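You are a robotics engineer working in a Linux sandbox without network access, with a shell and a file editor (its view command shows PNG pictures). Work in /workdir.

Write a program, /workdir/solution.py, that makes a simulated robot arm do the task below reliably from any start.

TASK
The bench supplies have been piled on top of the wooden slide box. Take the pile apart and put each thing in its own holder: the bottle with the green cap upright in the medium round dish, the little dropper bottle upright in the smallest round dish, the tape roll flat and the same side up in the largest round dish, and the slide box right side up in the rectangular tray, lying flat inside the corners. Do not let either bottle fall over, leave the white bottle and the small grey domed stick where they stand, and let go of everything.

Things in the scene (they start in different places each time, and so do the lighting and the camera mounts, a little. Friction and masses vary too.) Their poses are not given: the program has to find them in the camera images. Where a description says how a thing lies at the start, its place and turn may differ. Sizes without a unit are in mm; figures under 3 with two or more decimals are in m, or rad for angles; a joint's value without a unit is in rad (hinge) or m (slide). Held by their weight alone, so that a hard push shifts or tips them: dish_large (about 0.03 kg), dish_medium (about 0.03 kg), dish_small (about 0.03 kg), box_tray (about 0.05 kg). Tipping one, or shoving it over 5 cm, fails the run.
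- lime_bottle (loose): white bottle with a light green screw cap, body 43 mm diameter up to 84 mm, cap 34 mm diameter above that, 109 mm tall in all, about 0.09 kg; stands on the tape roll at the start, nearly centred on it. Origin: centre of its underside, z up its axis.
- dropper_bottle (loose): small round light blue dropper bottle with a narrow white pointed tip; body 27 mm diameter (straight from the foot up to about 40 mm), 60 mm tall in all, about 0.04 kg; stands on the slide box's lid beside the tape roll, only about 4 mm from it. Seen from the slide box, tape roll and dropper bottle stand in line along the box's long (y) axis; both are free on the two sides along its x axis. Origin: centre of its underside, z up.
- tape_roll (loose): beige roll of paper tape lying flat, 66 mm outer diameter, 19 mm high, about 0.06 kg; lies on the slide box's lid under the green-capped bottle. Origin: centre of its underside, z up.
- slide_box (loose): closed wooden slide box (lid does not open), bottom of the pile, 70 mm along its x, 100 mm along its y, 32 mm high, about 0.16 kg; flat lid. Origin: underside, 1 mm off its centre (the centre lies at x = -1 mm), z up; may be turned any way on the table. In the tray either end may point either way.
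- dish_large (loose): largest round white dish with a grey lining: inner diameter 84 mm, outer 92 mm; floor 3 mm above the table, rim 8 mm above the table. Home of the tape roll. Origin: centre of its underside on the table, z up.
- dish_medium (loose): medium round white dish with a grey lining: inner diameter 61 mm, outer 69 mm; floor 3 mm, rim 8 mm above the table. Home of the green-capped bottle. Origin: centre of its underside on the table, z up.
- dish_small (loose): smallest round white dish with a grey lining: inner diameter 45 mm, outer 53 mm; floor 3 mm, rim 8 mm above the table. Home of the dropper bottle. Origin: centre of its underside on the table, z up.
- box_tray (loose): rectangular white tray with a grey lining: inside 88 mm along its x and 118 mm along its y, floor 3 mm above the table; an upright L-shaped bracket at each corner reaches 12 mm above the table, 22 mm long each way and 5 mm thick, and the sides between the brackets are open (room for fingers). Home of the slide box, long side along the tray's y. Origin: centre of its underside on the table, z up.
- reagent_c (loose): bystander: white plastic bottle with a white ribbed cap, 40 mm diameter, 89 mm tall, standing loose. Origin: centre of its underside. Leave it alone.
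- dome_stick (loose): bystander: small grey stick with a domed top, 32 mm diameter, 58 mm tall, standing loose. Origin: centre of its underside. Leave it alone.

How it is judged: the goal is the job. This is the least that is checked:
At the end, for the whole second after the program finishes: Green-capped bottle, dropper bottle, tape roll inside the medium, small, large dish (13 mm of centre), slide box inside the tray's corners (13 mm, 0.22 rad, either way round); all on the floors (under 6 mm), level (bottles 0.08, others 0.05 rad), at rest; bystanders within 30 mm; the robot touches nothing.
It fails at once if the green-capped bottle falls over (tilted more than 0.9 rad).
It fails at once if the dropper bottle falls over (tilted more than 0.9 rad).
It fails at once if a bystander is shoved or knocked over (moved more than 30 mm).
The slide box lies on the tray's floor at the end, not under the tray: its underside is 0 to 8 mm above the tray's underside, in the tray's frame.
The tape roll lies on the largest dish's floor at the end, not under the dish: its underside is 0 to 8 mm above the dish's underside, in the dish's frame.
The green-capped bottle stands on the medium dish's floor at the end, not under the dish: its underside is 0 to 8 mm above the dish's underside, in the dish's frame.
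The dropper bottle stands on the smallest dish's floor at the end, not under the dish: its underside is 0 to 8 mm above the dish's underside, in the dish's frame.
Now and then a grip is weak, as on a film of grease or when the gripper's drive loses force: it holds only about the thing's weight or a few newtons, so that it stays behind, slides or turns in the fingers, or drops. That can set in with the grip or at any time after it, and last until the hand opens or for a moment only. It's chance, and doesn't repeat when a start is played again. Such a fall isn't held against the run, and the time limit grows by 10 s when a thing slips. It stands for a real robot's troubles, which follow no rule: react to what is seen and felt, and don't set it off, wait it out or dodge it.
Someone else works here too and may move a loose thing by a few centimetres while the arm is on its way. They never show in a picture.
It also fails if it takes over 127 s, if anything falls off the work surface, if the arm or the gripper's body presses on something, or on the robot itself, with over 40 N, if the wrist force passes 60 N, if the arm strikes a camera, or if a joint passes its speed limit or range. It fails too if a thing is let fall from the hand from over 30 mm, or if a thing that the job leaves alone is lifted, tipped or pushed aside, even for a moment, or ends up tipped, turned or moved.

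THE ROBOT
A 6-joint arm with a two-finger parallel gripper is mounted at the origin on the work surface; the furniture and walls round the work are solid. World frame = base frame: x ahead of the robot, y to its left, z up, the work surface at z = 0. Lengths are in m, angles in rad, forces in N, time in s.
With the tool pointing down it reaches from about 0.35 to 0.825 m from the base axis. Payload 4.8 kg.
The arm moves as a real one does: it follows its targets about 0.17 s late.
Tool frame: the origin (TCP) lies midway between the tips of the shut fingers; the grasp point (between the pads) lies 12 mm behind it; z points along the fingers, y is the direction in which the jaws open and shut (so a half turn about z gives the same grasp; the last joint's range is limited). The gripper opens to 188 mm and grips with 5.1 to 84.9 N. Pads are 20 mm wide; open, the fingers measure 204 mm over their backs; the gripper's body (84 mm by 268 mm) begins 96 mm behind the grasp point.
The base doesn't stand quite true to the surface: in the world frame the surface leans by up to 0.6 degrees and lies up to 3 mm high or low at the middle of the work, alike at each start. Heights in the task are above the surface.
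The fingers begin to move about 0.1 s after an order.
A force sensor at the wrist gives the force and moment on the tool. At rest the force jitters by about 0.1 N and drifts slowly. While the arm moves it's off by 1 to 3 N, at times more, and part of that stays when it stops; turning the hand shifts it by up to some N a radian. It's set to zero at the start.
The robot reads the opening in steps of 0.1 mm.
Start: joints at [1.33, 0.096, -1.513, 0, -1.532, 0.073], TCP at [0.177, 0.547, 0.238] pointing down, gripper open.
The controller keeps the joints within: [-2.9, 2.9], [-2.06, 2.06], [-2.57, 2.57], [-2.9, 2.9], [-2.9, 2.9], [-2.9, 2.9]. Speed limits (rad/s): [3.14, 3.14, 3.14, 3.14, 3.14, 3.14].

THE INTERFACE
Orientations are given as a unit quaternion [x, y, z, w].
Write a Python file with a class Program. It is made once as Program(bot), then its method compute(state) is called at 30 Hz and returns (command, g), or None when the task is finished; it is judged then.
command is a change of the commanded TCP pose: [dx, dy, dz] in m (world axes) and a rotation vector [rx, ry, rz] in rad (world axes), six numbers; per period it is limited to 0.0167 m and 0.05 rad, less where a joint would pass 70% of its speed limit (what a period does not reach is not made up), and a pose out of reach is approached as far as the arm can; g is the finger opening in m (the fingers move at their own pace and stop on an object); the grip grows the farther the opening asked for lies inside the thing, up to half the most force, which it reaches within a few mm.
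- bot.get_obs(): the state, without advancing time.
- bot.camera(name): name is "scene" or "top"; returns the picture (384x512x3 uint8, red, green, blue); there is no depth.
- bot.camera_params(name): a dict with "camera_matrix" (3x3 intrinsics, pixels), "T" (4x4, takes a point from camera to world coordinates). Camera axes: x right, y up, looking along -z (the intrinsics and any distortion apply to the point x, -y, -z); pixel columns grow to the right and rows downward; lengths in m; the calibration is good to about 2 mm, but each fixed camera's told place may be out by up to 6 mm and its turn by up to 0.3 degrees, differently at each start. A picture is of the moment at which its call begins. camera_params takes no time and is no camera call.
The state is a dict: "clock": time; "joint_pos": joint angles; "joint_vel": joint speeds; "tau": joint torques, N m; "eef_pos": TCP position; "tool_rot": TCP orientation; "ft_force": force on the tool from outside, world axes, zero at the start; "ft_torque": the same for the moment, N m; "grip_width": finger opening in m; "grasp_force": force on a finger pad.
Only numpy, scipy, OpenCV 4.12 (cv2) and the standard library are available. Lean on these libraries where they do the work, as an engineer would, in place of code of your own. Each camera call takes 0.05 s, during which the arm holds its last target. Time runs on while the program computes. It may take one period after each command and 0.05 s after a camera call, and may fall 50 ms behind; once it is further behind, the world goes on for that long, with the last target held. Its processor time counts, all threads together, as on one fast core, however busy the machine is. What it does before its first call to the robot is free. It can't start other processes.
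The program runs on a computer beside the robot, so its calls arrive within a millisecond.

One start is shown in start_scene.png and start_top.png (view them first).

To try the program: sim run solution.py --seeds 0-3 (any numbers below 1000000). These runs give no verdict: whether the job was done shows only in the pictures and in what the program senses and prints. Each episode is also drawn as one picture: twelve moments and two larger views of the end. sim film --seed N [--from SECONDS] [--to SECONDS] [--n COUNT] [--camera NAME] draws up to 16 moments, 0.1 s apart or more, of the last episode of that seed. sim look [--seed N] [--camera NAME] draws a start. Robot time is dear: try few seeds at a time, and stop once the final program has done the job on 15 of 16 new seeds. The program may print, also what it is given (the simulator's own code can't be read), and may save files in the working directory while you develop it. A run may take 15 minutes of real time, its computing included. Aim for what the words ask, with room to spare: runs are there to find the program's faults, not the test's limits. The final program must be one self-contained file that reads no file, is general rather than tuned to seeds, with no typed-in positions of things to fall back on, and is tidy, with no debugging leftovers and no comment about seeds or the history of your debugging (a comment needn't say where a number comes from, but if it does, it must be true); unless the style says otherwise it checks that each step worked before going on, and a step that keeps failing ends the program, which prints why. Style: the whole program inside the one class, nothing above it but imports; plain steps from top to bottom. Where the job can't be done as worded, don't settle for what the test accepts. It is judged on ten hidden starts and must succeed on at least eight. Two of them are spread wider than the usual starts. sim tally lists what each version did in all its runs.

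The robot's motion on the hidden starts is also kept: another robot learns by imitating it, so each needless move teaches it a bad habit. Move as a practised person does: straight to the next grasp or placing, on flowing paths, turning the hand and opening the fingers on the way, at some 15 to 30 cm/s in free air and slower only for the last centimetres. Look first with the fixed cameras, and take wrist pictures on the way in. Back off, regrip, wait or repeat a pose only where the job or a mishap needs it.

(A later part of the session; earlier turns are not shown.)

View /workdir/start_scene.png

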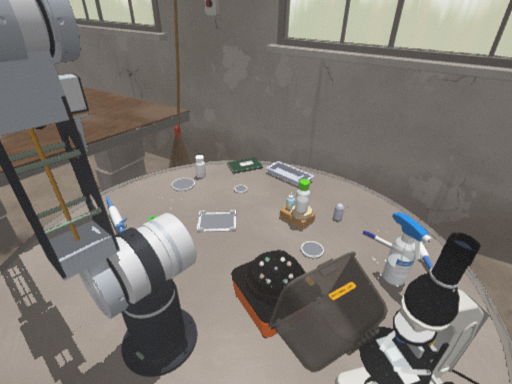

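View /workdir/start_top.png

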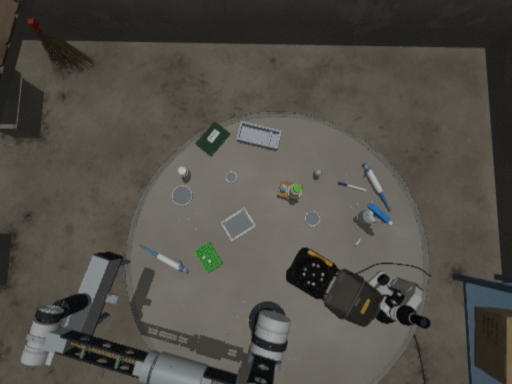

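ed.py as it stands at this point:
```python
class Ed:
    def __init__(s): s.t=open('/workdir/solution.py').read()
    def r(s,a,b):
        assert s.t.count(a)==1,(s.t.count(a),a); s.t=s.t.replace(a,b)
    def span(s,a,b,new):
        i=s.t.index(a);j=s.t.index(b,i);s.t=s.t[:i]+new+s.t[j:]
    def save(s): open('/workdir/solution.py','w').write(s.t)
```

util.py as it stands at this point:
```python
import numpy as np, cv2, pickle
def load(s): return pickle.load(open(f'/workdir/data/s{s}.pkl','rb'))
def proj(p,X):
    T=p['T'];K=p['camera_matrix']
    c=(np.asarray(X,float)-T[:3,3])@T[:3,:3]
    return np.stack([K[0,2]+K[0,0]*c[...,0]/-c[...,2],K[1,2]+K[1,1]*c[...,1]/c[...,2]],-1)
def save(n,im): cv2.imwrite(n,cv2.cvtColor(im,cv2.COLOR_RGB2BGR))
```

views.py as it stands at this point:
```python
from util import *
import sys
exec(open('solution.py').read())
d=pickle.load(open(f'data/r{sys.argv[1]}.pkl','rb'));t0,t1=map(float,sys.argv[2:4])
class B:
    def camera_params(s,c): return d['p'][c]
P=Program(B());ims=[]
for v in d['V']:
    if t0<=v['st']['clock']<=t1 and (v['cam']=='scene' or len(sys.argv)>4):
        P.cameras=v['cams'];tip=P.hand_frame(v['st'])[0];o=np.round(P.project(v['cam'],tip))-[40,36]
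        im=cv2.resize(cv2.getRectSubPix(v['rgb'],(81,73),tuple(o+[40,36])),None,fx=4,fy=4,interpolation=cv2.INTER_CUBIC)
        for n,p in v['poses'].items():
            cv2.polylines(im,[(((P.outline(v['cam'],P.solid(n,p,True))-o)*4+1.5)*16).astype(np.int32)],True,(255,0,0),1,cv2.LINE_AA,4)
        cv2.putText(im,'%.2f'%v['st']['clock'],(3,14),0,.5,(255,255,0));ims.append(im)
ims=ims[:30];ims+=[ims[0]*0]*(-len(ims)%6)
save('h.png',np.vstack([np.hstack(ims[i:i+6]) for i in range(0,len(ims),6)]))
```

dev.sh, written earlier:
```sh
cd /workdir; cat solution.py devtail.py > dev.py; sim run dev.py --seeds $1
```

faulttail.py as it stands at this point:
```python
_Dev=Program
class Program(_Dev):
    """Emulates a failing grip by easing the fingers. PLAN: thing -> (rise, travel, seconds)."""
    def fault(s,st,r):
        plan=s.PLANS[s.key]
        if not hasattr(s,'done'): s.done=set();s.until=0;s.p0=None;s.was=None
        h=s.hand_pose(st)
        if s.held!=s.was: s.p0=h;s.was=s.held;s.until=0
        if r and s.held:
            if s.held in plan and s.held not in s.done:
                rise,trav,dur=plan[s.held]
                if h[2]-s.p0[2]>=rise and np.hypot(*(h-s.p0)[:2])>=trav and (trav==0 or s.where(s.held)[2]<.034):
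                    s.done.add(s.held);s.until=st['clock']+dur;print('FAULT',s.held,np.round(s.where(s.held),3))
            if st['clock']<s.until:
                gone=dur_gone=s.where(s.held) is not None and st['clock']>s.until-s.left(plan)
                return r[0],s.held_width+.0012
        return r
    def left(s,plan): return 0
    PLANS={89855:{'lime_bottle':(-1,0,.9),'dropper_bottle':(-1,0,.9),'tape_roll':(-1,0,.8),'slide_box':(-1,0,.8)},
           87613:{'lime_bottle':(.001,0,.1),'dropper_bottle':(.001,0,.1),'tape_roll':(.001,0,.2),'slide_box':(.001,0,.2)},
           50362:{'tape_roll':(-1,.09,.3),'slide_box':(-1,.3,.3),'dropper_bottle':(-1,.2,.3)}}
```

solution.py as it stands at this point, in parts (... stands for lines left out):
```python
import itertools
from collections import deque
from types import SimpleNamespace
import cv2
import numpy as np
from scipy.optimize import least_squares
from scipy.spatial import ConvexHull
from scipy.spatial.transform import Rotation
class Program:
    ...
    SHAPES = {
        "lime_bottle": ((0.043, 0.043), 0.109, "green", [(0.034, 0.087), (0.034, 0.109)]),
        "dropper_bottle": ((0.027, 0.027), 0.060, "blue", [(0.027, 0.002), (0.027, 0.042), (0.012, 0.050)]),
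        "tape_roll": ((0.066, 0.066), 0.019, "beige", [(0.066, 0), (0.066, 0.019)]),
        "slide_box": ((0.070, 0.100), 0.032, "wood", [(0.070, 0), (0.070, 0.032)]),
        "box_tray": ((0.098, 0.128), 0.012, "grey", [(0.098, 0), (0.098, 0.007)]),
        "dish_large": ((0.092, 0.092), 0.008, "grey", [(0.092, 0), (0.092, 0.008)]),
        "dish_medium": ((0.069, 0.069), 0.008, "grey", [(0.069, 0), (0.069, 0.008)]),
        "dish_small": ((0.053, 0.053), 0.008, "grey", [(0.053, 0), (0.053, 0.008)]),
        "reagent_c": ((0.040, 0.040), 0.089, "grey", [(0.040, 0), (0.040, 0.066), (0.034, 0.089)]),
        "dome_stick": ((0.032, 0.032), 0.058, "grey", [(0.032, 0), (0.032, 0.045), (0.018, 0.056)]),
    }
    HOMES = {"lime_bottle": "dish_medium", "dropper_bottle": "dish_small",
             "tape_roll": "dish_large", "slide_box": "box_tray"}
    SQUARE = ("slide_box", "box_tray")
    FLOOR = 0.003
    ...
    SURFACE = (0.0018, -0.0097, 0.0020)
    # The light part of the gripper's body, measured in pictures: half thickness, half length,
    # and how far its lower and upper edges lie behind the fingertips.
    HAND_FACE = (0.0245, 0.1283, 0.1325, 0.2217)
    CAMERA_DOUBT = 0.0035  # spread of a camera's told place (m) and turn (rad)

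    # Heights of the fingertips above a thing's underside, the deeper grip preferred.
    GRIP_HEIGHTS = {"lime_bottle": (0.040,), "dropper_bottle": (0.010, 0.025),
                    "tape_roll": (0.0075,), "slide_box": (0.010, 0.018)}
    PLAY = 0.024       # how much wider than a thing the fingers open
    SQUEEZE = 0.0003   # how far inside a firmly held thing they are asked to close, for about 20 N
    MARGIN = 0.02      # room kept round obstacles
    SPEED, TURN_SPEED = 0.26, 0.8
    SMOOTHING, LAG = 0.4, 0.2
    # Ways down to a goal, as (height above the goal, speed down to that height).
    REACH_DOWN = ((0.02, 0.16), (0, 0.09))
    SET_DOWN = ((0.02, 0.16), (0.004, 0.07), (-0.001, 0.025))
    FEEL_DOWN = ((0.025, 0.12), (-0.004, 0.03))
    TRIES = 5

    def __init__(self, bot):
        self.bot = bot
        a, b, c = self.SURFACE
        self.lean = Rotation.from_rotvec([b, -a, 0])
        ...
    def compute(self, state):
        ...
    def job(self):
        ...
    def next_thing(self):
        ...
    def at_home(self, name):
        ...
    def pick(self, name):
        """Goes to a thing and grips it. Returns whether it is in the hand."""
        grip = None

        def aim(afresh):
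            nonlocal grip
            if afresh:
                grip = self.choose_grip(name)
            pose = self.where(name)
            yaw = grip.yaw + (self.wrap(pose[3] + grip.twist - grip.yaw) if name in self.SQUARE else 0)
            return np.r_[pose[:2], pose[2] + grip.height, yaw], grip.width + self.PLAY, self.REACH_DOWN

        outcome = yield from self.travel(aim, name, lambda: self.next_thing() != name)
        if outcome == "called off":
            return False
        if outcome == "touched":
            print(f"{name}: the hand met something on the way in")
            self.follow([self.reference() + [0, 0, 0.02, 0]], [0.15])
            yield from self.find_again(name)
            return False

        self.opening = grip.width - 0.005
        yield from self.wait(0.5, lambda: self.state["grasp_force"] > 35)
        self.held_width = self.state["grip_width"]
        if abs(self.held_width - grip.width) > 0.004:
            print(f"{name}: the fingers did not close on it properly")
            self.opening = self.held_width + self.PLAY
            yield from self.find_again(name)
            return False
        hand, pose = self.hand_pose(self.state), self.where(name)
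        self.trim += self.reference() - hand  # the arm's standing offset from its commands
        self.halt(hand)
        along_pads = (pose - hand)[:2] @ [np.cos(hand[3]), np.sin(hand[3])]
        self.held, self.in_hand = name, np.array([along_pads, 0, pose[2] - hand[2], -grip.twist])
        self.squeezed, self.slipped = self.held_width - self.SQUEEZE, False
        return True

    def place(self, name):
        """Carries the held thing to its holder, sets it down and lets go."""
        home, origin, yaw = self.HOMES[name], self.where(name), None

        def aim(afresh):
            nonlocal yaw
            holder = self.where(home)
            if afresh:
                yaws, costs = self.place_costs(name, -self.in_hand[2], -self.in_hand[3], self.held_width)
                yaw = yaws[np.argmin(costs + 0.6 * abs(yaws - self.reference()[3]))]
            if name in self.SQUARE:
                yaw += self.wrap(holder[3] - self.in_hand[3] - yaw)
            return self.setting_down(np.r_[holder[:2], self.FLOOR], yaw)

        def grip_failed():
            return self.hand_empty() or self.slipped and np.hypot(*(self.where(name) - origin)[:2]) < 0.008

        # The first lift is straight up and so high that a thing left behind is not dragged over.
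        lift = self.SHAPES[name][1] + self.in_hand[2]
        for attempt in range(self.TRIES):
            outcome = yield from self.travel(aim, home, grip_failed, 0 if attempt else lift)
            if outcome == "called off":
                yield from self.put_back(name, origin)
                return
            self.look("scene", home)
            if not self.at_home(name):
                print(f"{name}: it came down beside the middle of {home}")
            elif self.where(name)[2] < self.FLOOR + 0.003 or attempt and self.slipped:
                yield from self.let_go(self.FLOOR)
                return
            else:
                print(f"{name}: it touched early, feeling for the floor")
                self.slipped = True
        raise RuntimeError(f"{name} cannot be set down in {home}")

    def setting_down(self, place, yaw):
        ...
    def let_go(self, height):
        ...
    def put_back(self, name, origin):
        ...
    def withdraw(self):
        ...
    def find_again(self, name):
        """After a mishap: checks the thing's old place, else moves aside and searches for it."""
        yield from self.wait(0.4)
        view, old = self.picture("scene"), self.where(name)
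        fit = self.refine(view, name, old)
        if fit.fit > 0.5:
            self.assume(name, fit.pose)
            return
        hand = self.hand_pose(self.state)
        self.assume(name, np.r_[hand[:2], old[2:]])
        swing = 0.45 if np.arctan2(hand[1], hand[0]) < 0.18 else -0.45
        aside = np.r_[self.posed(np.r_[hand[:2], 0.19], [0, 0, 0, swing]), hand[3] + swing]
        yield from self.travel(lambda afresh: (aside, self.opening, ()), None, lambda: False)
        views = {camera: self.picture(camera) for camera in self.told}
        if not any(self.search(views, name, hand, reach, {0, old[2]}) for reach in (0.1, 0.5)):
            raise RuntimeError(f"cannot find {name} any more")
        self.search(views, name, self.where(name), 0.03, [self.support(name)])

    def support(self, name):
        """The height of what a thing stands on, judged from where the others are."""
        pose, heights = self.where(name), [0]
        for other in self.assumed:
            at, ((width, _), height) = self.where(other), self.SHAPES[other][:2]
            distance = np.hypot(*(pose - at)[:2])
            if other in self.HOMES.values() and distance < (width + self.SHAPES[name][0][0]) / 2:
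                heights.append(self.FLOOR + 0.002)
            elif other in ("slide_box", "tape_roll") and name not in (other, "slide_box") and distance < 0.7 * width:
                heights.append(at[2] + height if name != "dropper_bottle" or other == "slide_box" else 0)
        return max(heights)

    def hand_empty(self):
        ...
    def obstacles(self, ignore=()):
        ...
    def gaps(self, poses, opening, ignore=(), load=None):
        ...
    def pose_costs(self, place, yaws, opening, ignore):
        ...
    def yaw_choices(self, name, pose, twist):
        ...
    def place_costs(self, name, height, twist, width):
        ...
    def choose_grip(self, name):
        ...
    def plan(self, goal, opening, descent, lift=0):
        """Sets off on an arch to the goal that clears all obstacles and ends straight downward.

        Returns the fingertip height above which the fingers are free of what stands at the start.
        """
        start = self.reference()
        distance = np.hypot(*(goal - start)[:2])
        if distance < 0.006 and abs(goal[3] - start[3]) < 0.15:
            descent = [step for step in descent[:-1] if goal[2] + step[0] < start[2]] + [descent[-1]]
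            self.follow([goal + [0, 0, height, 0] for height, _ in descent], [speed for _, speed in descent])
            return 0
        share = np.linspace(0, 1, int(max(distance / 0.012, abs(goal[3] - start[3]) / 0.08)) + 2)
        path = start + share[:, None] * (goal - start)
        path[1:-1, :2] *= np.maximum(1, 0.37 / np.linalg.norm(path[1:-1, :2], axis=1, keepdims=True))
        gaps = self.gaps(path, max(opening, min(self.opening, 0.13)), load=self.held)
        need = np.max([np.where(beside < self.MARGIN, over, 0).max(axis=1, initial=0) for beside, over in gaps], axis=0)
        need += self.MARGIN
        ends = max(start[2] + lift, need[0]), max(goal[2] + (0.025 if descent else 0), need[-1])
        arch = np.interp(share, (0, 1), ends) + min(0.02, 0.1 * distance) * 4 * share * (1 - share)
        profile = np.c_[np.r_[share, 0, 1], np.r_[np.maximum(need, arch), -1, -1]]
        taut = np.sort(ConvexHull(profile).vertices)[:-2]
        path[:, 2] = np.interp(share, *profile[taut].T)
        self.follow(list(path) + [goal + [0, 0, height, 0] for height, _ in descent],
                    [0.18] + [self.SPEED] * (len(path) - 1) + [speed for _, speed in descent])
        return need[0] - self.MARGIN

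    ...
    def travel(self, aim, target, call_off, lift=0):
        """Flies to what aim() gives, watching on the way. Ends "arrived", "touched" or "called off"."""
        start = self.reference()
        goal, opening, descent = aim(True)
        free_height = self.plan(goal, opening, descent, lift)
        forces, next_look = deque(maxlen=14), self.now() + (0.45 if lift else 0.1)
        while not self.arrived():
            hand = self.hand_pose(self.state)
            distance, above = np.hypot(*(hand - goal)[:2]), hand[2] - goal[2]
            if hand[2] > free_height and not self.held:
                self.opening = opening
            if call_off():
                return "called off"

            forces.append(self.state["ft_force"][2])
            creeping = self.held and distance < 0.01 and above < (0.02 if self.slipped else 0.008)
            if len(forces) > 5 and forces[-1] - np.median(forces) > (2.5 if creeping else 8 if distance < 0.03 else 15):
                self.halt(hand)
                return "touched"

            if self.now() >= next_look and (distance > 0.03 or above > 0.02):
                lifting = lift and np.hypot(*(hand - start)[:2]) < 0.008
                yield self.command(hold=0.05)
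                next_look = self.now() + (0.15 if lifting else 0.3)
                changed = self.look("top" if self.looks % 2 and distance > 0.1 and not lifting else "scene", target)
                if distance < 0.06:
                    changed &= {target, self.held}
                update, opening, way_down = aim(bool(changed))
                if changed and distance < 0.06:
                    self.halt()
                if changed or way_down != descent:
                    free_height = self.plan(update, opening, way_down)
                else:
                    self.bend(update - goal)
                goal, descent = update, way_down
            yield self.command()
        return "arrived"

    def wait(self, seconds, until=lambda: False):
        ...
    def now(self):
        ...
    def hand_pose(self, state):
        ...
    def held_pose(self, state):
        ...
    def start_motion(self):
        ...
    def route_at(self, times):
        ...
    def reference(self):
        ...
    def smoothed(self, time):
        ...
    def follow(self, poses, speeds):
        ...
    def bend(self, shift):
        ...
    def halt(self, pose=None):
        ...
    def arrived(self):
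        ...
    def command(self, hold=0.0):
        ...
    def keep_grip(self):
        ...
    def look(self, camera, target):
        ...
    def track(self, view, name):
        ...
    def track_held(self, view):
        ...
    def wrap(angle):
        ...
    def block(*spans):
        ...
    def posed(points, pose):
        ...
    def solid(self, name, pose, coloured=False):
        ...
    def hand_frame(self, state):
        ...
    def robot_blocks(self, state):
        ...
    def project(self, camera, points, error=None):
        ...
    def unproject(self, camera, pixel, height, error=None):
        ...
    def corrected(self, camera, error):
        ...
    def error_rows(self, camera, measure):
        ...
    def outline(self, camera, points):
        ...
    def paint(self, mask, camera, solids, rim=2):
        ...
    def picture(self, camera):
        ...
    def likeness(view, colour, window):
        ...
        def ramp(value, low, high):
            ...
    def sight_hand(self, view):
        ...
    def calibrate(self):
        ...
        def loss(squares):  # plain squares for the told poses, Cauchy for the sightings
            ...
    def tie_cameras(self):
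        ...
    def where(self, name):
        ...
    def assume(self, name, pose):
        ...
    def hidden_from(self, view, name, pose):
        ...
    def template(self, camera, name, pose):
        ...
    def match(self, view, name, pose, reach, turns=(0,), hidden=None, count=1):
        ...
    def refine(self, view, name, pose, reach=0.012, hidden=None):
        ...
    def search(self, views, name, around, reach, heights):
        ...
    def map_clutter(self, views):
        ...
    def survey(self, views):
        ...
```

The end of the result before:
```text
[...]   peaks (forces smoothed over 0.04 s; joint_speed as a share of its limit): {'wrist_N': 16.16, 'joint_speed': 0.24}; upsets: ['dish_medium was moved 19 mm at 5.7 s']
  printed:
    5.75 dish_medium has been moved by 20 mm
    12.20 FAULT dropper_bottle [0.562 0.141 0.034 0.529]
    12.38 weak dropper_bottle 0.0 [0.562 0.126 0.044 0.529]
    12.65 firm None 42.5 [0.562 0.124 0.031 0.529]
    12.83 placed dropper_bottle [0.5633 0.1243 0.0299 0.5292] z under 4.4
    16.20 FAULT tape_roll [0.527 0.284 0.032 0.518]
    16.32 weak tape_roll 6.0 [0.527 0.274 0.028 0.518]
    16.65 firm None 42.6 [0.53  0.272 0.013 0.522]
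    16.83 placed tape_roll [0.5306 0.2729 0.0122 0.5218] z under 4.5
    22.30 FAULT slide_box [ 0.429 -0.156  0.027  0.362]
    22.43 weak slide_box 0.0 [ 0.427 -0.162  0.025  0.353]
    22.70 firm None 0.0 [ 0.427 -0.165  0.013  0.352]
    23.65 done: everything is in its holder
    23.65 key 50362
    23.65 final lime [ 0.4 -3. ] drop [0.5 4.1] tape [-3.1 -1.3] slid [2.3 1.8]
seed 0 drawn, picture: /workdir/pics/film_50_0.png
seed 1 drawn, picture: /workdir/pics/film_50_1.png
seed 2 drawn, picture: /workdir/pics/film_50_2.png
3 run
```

```bash
cd /workdir; python3 - <<'E'
from ed import Ed
e=Ed()
e.r("lift = self.SHAPES[name][1] + self.in_hand[2]","lift = self.SHAPES[name][1] + self.in_hand[2] + self.MARGIN")
e.r("(-0.004, 0.03))","(-0.002, 0.03))")
e.r("        grip = None\n","        grip, start = None, self.reference()\n")
e.r("""        self.trim += self.reference() - hand  # the arm's standing offset from its commands
        self.halt(hand)
""","""        if np.hypot(*(hand - start)[:2]) > 0.03:  # a full way down shows the arm's standing offset from its commands
            self.trim += self.reference() - hand
            self.halt(hand)
""")
e.r("""checks the thing's old place, else""","""checks the thing's old place and its holder, else""")
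e.r("""        fit = self.refine(view, name, old)
        if fit.fit > 0.5:
            self.assume(name, fit.pose)
            return
""","""        for guess in (old, self.where(self.HOMES[name]) + [0, 0, self.FLOOR, 0]):
            fit = self.refine(view, name, guess)
            if fit.fit > 0.5:
                self.assume(name, fit.pose)
                return
""")
e.save()
s=open('faulttail.py').read()
s=s.replace(" and (trav==0 or s.where(s.held)[2]<.034)","")
s=s[:s.index("    PLANS=")]+"""    PLANS={87613:{'tape_roll':(-1,.26,.3),'slide_box':(-1,.03,.3)},
           9510:{'lime_bottle':(.001,0,.1),'dropper_bottle':(.001,0,.1),'tape_roll':(-1,.1,.3),'slide_box':(-1,.2,.3)},
           809:{'dropper_bottle':(-1,.15,.3),'tape_roll':(-1,.02,.3)}}
"""
open('faulttail.py','w').write(s)
E
cat solution.py devtail.py faulttail.py > devf.py; sim run devf.py --seeds 1,4,7
```

```text
seed 1: ran (19.0 s, 0.7 s of it while the program computed)
  peaks (forces smoothed over 0.04 s; joint_speed as a share of its limit): {'wrist_N': 6.68, 'joint_speed': 0.34}
  printed:
    14.76 FAULT tape_roll [0.506 0.275 0.109 0.784]
    14.89 weak tape_roll 2.9 [0.5   0.306 0.104 0.783]
    15.36 tape_roll: it slipped out of the fingers
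    15.36 firm None 0.0 [0.479 0.414 0.058 0.779]
    17.52 stopped: cannot find tape_roll any more
    17.52 key 87613
    17.52 final lime [ 0.6 -0. ] drop [-1.6  0. ] tape [ 0.7 -9.1] slid [ -11.8 -261.2]
seed 4: ran (29.5 s, 0.78 s of it while the program computed)
  peaks (forces smoothed over 0.04 s; joint_speed as a share of its limit): {'wrist_N': 11.12, 'joint_speed': 0.22}
  printed:
    0.90 tape_roll has been moved by 10 mm
    5.25 FAULT lime_bottle [ 0.456 -0.109  0.053 -0.261]
    5.43 weak lime_bottle 0.0 [ 0.459 -0.11   0.127 -0.262]
    5.47 lime_bottle: the grip is weak, setting it back down for a new one
    5.60 lime_bottle: it has slid 58 mm in the fingers
    5.68 lime_bottle: it slipped out of the fingers
    5.68 firm None 0.0 [ 0.463 -0.111  0.161 -0.263]
    6.08 placed lime_bottle [ 0.4629 -0.1102  0.1632 -0.2617] z under 61.3
    7.88 weak lime_bottle 7.9 [ 0.455 -0.108  0.096 -0.262]
    7.92 lime_bottle: the grip is weak, setting it back down for a new one
    8.05 lime_bottle: it has slid 32 mm in the fingers
    8.37 lime_bottle: it slipped out of the fingers
    8.37 firm None 0.0 [ 0.456 -0.109  0.135 -0.263]
    8.77 placed lime_bottle [ 0.4574 -0.1088  0.135  -0.2626] z under 62.1
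    11.73 lime_bottle: it touched early, feeling for the floor
    14.65 FAULT dropper_bottle [ 0.493 -0.148  0.033 -0.   ]
    14.83 weak dropper_bottle 0.0 [ 0.491 -0.147  0.088 -0.002]
    14.87 dropper_bottle: the grip is weak, setting it back down for a new one
    15.08 dropper_bottle: it slipped out of the fingers
    15.08 firm None 0.0 [ 0.502 -0.124  0.118  0.006]
    16.90 placed dropper_bottle [0.505  0.0946 0.1884 0.4359] z under 162.7
    25.90 FAULT tape_roll [ 0.53  -0.026  0.128  0.677]
    26.03 weak tape_roll 3.4 [0.551 0.001 0.13  0.726]
    26.17 tape_roll: it has slid 24 mm in the fingers
    26.45 tape_roll: it slipped out of the fingers
    26.45 firm None 0.0 [0.616 0.082 0.104 0.878]
    28.08 dish_small has been moved by 11 mm
    Traceback (most recent call last):
      File "/workdir/devf.py", line 900, in compute
        try: r=s.fault(st,super().compute(st))
                          ~~~~~~~~~~~~~~~^^^^
      File "/workdir/devf.py", line 78, in compute
        return next(self.steps), self.opening
               ~~~~^^^^^^^^^^^^
      File "/workdir/devf.py", line 96, in job
        yield from self.place(name)
      File "/workdir/devf.py", line 895, in place
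        yield from super().place(n)
      File "/workdir/devf.py", line 167, in place
        yield from self.put_back(name, origin)
      File "/workdir/devf.py", line 207, in put_back
        yield from self.find_again(name)
      File "/workdir/devf.py", line 233, in find_again
        yield from self.travel(lambda afresh: (aside, self.opening, ()), None, lambda: False)
      File "/workdir/devf.py", line 380, in travel
        free_height = self.plan(update, opening, way_down)
      File "/workdir/devf.py", line 329, in plan
        descent = [step for step in descent[:-1] if goal[2] + step[0] < start[2]] + [descent[-1]]
                                                                                     ~~~~~~~^^^^
    IndexError: tuple index out of range
    
    28.08 key 9510
    28.08 final lime [ 0.8 -1. ] drop [ -1.  -11.3] tape [-45.  -56.3] slid [-129.7 -435.6]
seed 7: ran (23.78 s, 0.68 s of it while the program computed)
  peaks (forces smoothed over 0.04 s; joint_speed as a share of its limit): {'wrist_N': 5.05, 'joint_speed': 0.27}
  printed:
    10.72 FAULT dropper_bottle [ 0.611 -0.025  0.074  0.787]
    10.91 weak dropper_bottle 1.0 [ 0.602 -0.071  0.086  0.784]
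    11.22 dropper_bottle: it slipped out of the fingers
    11.22 firm None 0.0 [ 0.589 -0.136  0.059  0.784]
    12.16 dropper_bottle has been moved by 74 mm
    13.53 placed dropper_bottle [0.5907 0.1062 0.1926 1.2037] z under 167.3
    16.79 dropper_bottle: it has slid 12 mm in the fingers
    17.39 placed dropper_bottle [ 0.5871 -0.1463  0.0229  0.2622] z under 1.3
    20.19 FAULT tape_roll [0.657 0.096 0.059 0.261]
    20.32 weak tape_roll 2.2 [0.639 0.119 0.073 0.262]
    20.71 tape_roll: it slipped out of the fingers
    20.71 firm None 0.0 [0.573 0.197 0.076 0.269]
    22.38 tape_roll has been moved by 67 mm
    Traceback (most recent call last):
      File "/workdir/devf.py", line 900, in compute
        try: r=s.fault(st,super().compute(st))
                          ~~~~~~~~~~~~~~~^^^^
      File "/workdir/devf.py", line 78, in compute
        return next(self.steps), self.opening
               ~~~~^^^^^^^^^^^^
      File "/workdir/devf.py", line 96, in job
        yield from self.place(name)
      File "/workdir/devf.py", line 895, in place
        yield from super().place(n)
      File "/workdir/devf.py", line 167, in place
        yield from self.put_back(name, origin)
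      File "/workdir/devf.py", line 207, in put_back
        yield from self.find_again(name)
      File "/workdir/devf.py", line 233, in find_again
        yield from self.travel(lambda afresh: (aside, self.opening, ()), None, lambda: False)
      File "/workdir/devf.py", line 380, in travel
        free_height = self.plan(update, opening, way_down)
      File "/workdir/devf.py", line 329, in plan
        descent = [step for step in descent[:-1] if goal[2] + step[0] < start[2]] + [descent[-1]]
                                                                                     ~~~~~~~^^^^
    IndexError: tuple index out of range
    
    22.38 key 809
    22.38 final lime [2.1 0.7] drop [6.9 2.5] tape [ 114.8 -221.9] slid [234.7 295.8]
seed 1 drawn, picture: /workdir/pics/film_53_1.png
seed 4 drawn, picture: /workdir/pics/film_53_4.png
seed 7 drawn, picture: /workdir/pics/film_53_7.png
3 run
```

```bash
cd /workdir; python3 - <<'E'
from util import *
rows=[]
for k in (87613,9510,809):
    V=pickle.load(open(f'data/r{k}.pkl','rb'))['V']
    a=[v for v in V if v['cam']=='scene'][-1];b=[v for v in V if v['cam']=='top'][-1];print(a['st']['clock'],b['st']['clock'])
    rows.append(np.hstack([cv2.resize(a['rgb'][130:280,130:410],None,fx=3,fy=3),cv2.resize(b['rgb'][120:270,120:400],None,fx=3,fy=3)]))
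save('h2.png',np.vstack(rows))
E
python3 views.py 9510 13.5 17.5
```

View /workdir/h2.png

View /workdir/h.png

```text
17.525 17.575
28.0833 27.7333
22.375 21.675
```

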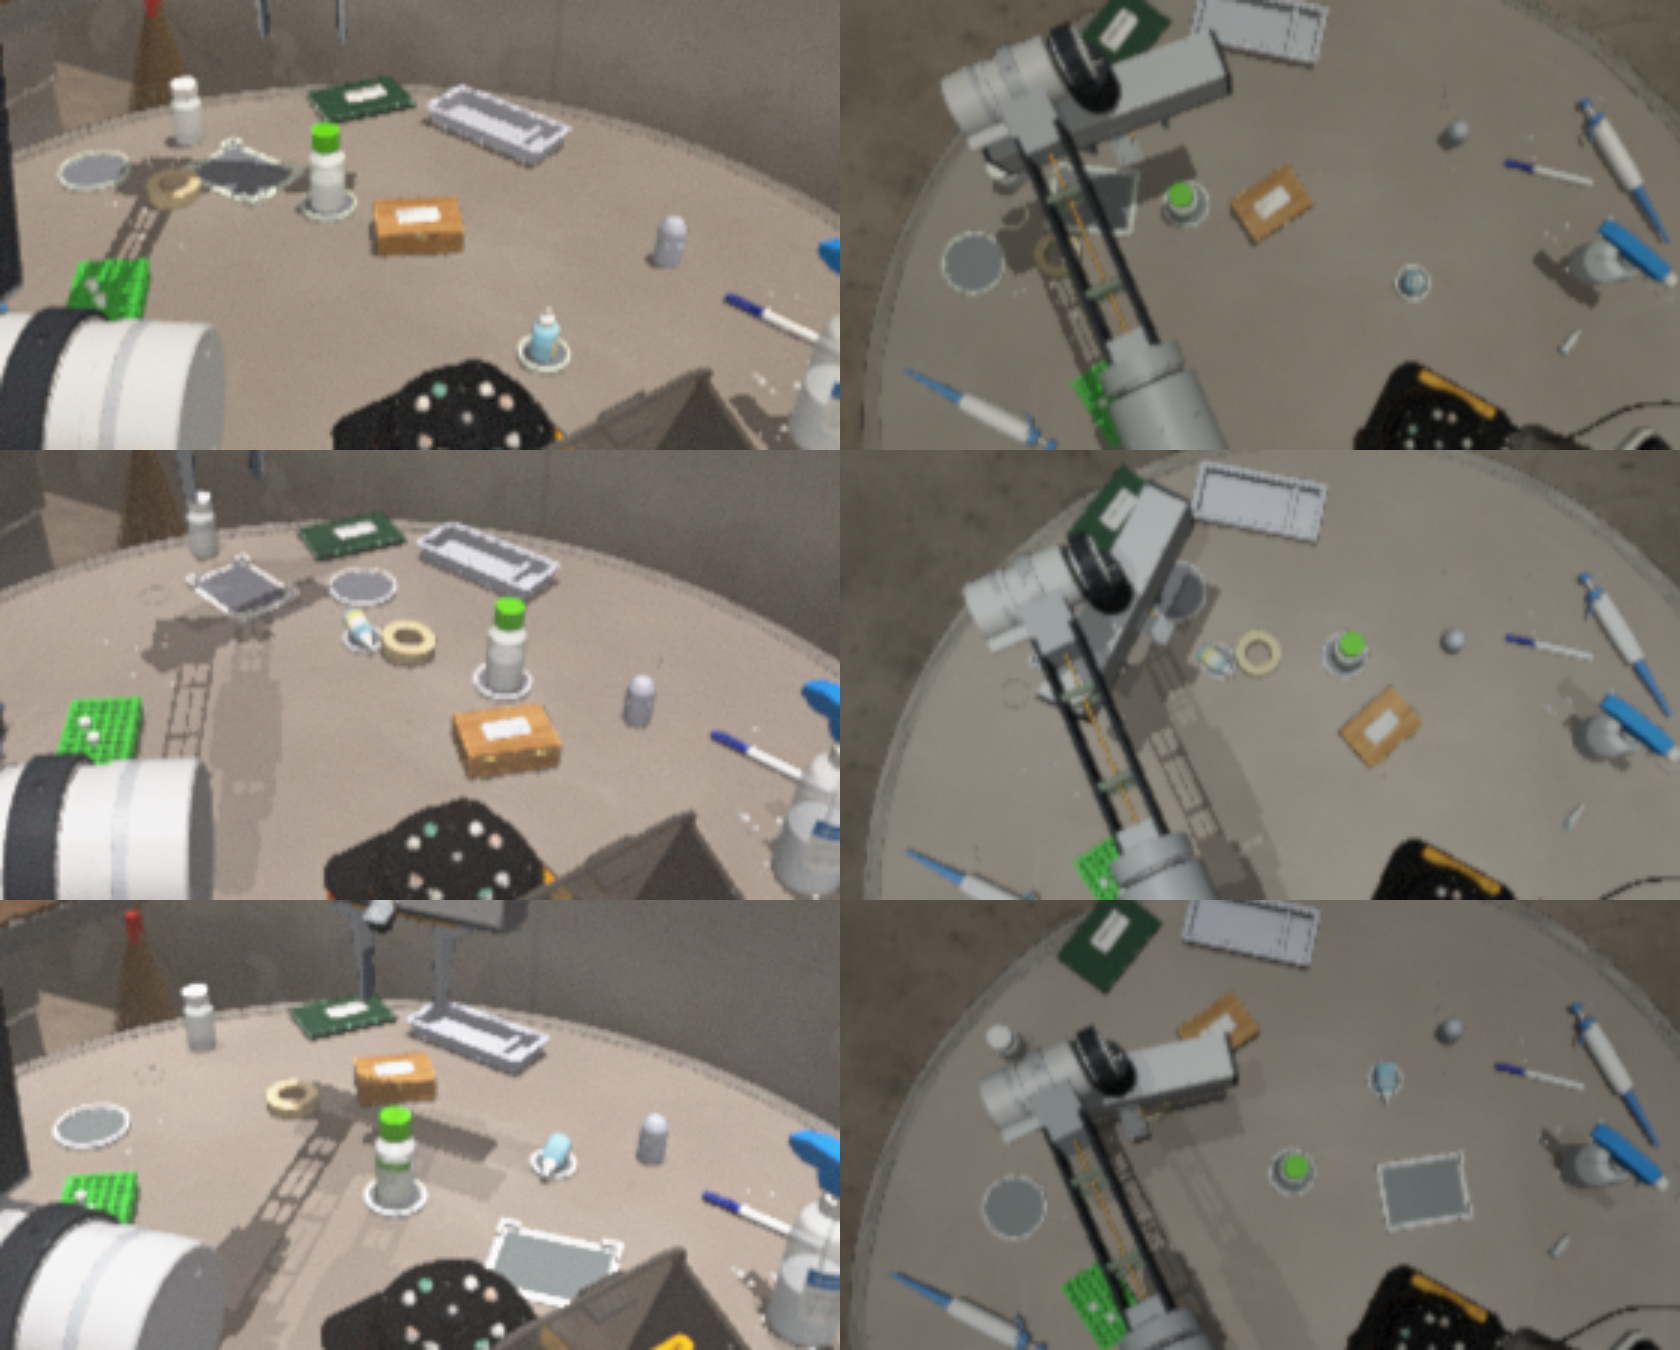

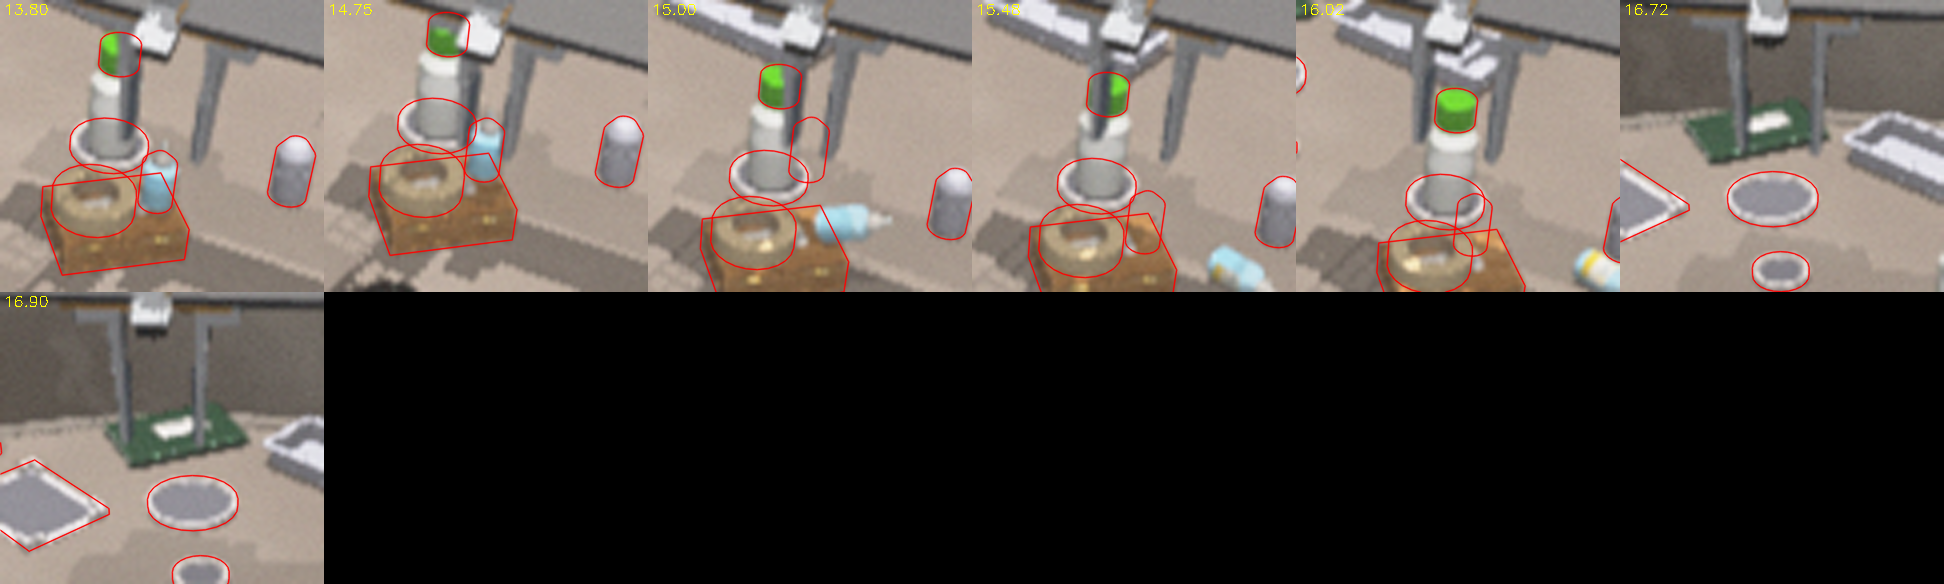

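```bash
cd /workdir; python3 - <<'E'
from ed import Ed
e=Ed()
e.span("        hand = self.hand_pose(self.state)\n        self.assume(name, np.r_[hand[:2], old[2:]])","    def support(",'''        hand = self.hand_pose(self.state)
        self.assume(name, np.r_[hand[:2], old[2:]])
        bearing = np.arctan2(hand[1], hand[0])
        onward = 1 if bearing > np.arctan2(old[1], old[0]) else -1  # a dropped thing lies behind the hand
        swings = [swing for swing in (0.4 * onward, -0.6 * onward) if -0.45 < bearing + swing < 1.35]
        for swing in swings or [0.7]:
            aside = np.r_[self.posed(np.r_[hand[:2], 0.19], [0, 0, 0, swing]), hand[3] + swing]
            yield from self.travel(lambda afresh: (aside, self.opening, ((0, 0.16),)), None, lambda: False)
            views = {camera: self.picture(camera) for camera in self.told}
            if any(self.search(views, name, hand, reach, {0, old[2]}) for reach in (0.15, 0.5)):
                self.search(views, name, self.where(name), 0.03, [self.support(name)])
                return
        raise RuntimeError(f"cannot find {name} any more")

''')
e.r("max(goal[2] + (0.025 if descent else 0), need[-1])","max(goal[2] + descent[0][0], need[-1])")
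e.r("((0.02, 0.16), (0, 0.09))","((0.025, 0.16), (0, 0.09))")
e.r("((0.02, 0.16), (0.004","((0.025, 0.16), (0.004")
e.r('"lime_bottle": (0.040,)','"lime_bottle": (0.032,)')
e.save()
E
sh dev.sh 11-20 | grep -v -e drawn -e printed
```

```text
seed 11: ran (31.12 s, 0.83 s of it while the program computed)
  peaks (forces smoothed over 0.04 s; joint_speed as a share of its limit): {'wrist_N': 14.44, 'joint_speed': 0.29}
    10.15 weak dropper_bottle 4.6 [0.461 0.408 0.06  0.786]
    10.18 dropper_bottle: the grip is weak, setting it back down for a new one
    10.32 dropper_bottle: it has slid 36 mm in the fingers
    10.43 dropper_bottle: it slipped out of the fingers
    10.43 firm None 0.0 [0.466 0.409 0.098 0.785]
    10.83 placed dropper_bottle [0.4653 0.4076 0.0987 0.7847] z under 37.5
    20.57 weak tape_roll 7.2 [0.47  0.399 0.075 0.653]
    20.60 firm tape_roll 11.8 [0.474 0.391 0.075 0.652]
    22.65 placed tape_roll [0.6038 0.1302 0.0128 0.6567] z under 4.1
    29.53 done: everything is in its holder
    29.53 key 62883
    29.53 final lime [-1.  -1.8] drop [-0.1 -2.6] tape [-0.5 -2.5] slid [ 2.5 -1.4]
seed 12: ran (26.78 s, 0.77 s of it while the program computed)
  peaks (forces smoothed over 0.04 s; joint_speed as a share of its limit): {'wrist_N': 4.69, 'joint_speed': 0.25}
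    25.23 done: everything is in its holder
    25.23 key 99633
    25.23 final lime [1.5 0.3] drop [-2.5 -3.3] tape [1.5 3.5] slid [3.9 0. ]
seed 13: ran (28.5 s, 0.75 s of it while the program computed)
  peaks (forces smoothed over 0.04 s; joint_speed as a share of its limit): {'wrist_N': 8.61, 'joint_speed': 0.21}; upsets: ['dish_medium was moved 32 mm at 4.8 s']
    4.88 dish_medium has been moved by 32 mm
    17.07 weak tape_roll 6.1 [0.428 0.105 0.157 0.257]
    17.15 firm tape_roll 9.4 [0.427 0.085 0.158 0.258]
    17.77 tape_roll: it has slid 7 mm in the fingers
    19.40 placed tape_roll [ 0.4009 -0.2059  0.0159  0.2617] z under 0.8
    26.98 done: everything is in its holder
    26.98 key 91299
    26.98 final lime [1.  0.6] drop [ 1.6 -0.7] tape [-0.8 -2. ] slid [ 0.7 -0.2]
seed 14: ran (30.11 s, 0.81 s of it while the program computed)
  peaks (forces smoothed over 0.04 s; joint_speed as a share of its limit): {'wrist_N': 7.7, 'joint_speed': 0.37}
    15.57 tape_roll has been moved by 26 mm
    16.12 tape_roll has been moved by 20 mm
    17.68 weak tape_roll 3.2 [0.549 0.14  0.041 0.918]
    17.72 tape_roll: the grip is weak, setting it back down for a new one
    17.88 tape_roll: it has slid 22 mm in the fingers
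    17.97 tape_roll: it slipped out of the fingers
    17.97 firm None 0.0 [0.543 0.127 0.07  0.915]
    19.78 placed tape_roll [ 0.5513 -0.0789  0.1882  0.5368] z under 158.4
    27.52 weak slide_box 0.0 [ 0.602 -0.048  0.035  0.018]
    27.58 slide_box: it has slid 16 mm in the fingers
    27.58 firm None 9.8 [ 0.603 -0.048  0.031  0.021]
    27.77 placed slide_box [ 0.6039 -0.0487  0.0248  0.0222] z under -1.2
    28.53 done: everything is in its holder
    28.53 key 51162
    28.53 final lime [ 0.8 -1.4] drop [-0.6 -4.3] tape [0.4 0.1] slid [2.3 1.2]
seed 15: ran (24.67 s, 0.72 s of it while the program computed)
  peaks (forces smoothed over 0.04 s; joint_speed as a share of its limit): {'wrist_N': 4.99, 'joint_speed': 0.4}
    23.12 done: everything is in its holder
    23.12 key 88787
    23.12 final lime [-0.5 -0.2] drop [-2.4  0.7] tape [-3.3  3.3] slid [ 3.4 -0.4]
seed 16: ran (33.89 s, 0.81 s of it while the program computed)
  peaks (forces smoothed over 0.04 s; joint_speed as a share of its limit): {'wrist_N': 23.7, 'joint_speed': 0.36}; upsets: ['dish_medium was moved 20 mm at 9.3 s']
    4.53 weak lime_bottle 7.4 [0.598 0.213 0.09  1.311]
    4.56 lime_bottle: the grip is weak, setting it back down for a new one
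    4.69 lime_bottle: it has slid 33 mm in the fingers
    5.61 firm None 7.0 [0.601 0.214 0.121 1.31 ]
    5.74 placed lime_bottle [0.6006 0.2139 0.1181 1.3099] z under 49.6
    11.19 lime_bottle: it touched early, feeling for the floor
    11.99 placed lime_bottle [ 0.4284 -0.3182  0.0367 -0.7825] z under 5.2
    14.22 lime_bottle has been moved by 20 mm
    15.49 dish_medium has been moved by 21 mm
    32.29 done: everything is in its holder
    32.29 key 28280
    32.29 final lime [ 1.2 -0.2] drop [1.2 1.7] tape [ 0.6 -0.3] slid [1.6 0.9]
seed 17: ran (24.52 s, 0.79 s of it while the program computed)
  peaks (forces smoothed over 0.04 s; joint_speed as a share of its limit): {'wrist_N': 7.74, 'joint_speed': 0.26}
    22.99 done: everything is in its holder
    22.99 key 60380
    22.99 final lime [ 0.5 -0.7] drop [-3.7  1.1] tape [-1.   3.6] slid [1.1 3.2]
seed 18: ran (23.83 s, 0.77 s of it while the program computed)
  peaks (forces smoothed over 0.04 s; joint_speed as a share of its limit): {'wrist_N': 8.05, 'joint_speed': 0.37}; upsets: ['dish_medium was moved 35 mm at 5.7 s']
    5.92 dish_medium has been moved by 35 mm
    22.32 done: everything is in its holder
    22.32 key 98836
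    22.32 final lime [ 1.9 -1.2] drop [ 0.6 -0.7] tape [ 0.5 -0.7] slid [2.  1.2]
seed 19: ran (26.2 s, 0.77 s of it while the program computed)
  peaks (forces smoothed over 0.04 s; joint_speed as a share of its limit): {'wrist_N': 7.62, 'joint_speed': 0.3}
    0.88 tape_roll has been moved by 10 mm
    24.68 done: everything is in its holder
    24.68 key 3966
    24.68 final lime [-0.7  1.6] drop [-3.4 -1.2] tape [ 0.8 -0.1] slid [0.  3.3]
seed 20: ran (27.46 s, 0.76 s of it while the program computed)
  peaks (forces smoothed over 0.04 s; joint_speed as a share of its limit): {'wrist_N': 5.32, 'joint_speed': 0.41}; upsets: ['dish_medium was moved 26 mm at 3.9 s']
    4.73 dish_medium has been moved by 26 mm
    12.58 dropper_bottle: it touched early, feeling for the floor
    25.95 done: everything is in its holder
    25.95 key 54008
    25.95 final lime [ 1.8 -0.6] drop [-0.3 -3.6] tape [-0.1  0.6] slid [1.3 3.8]
10 run
```

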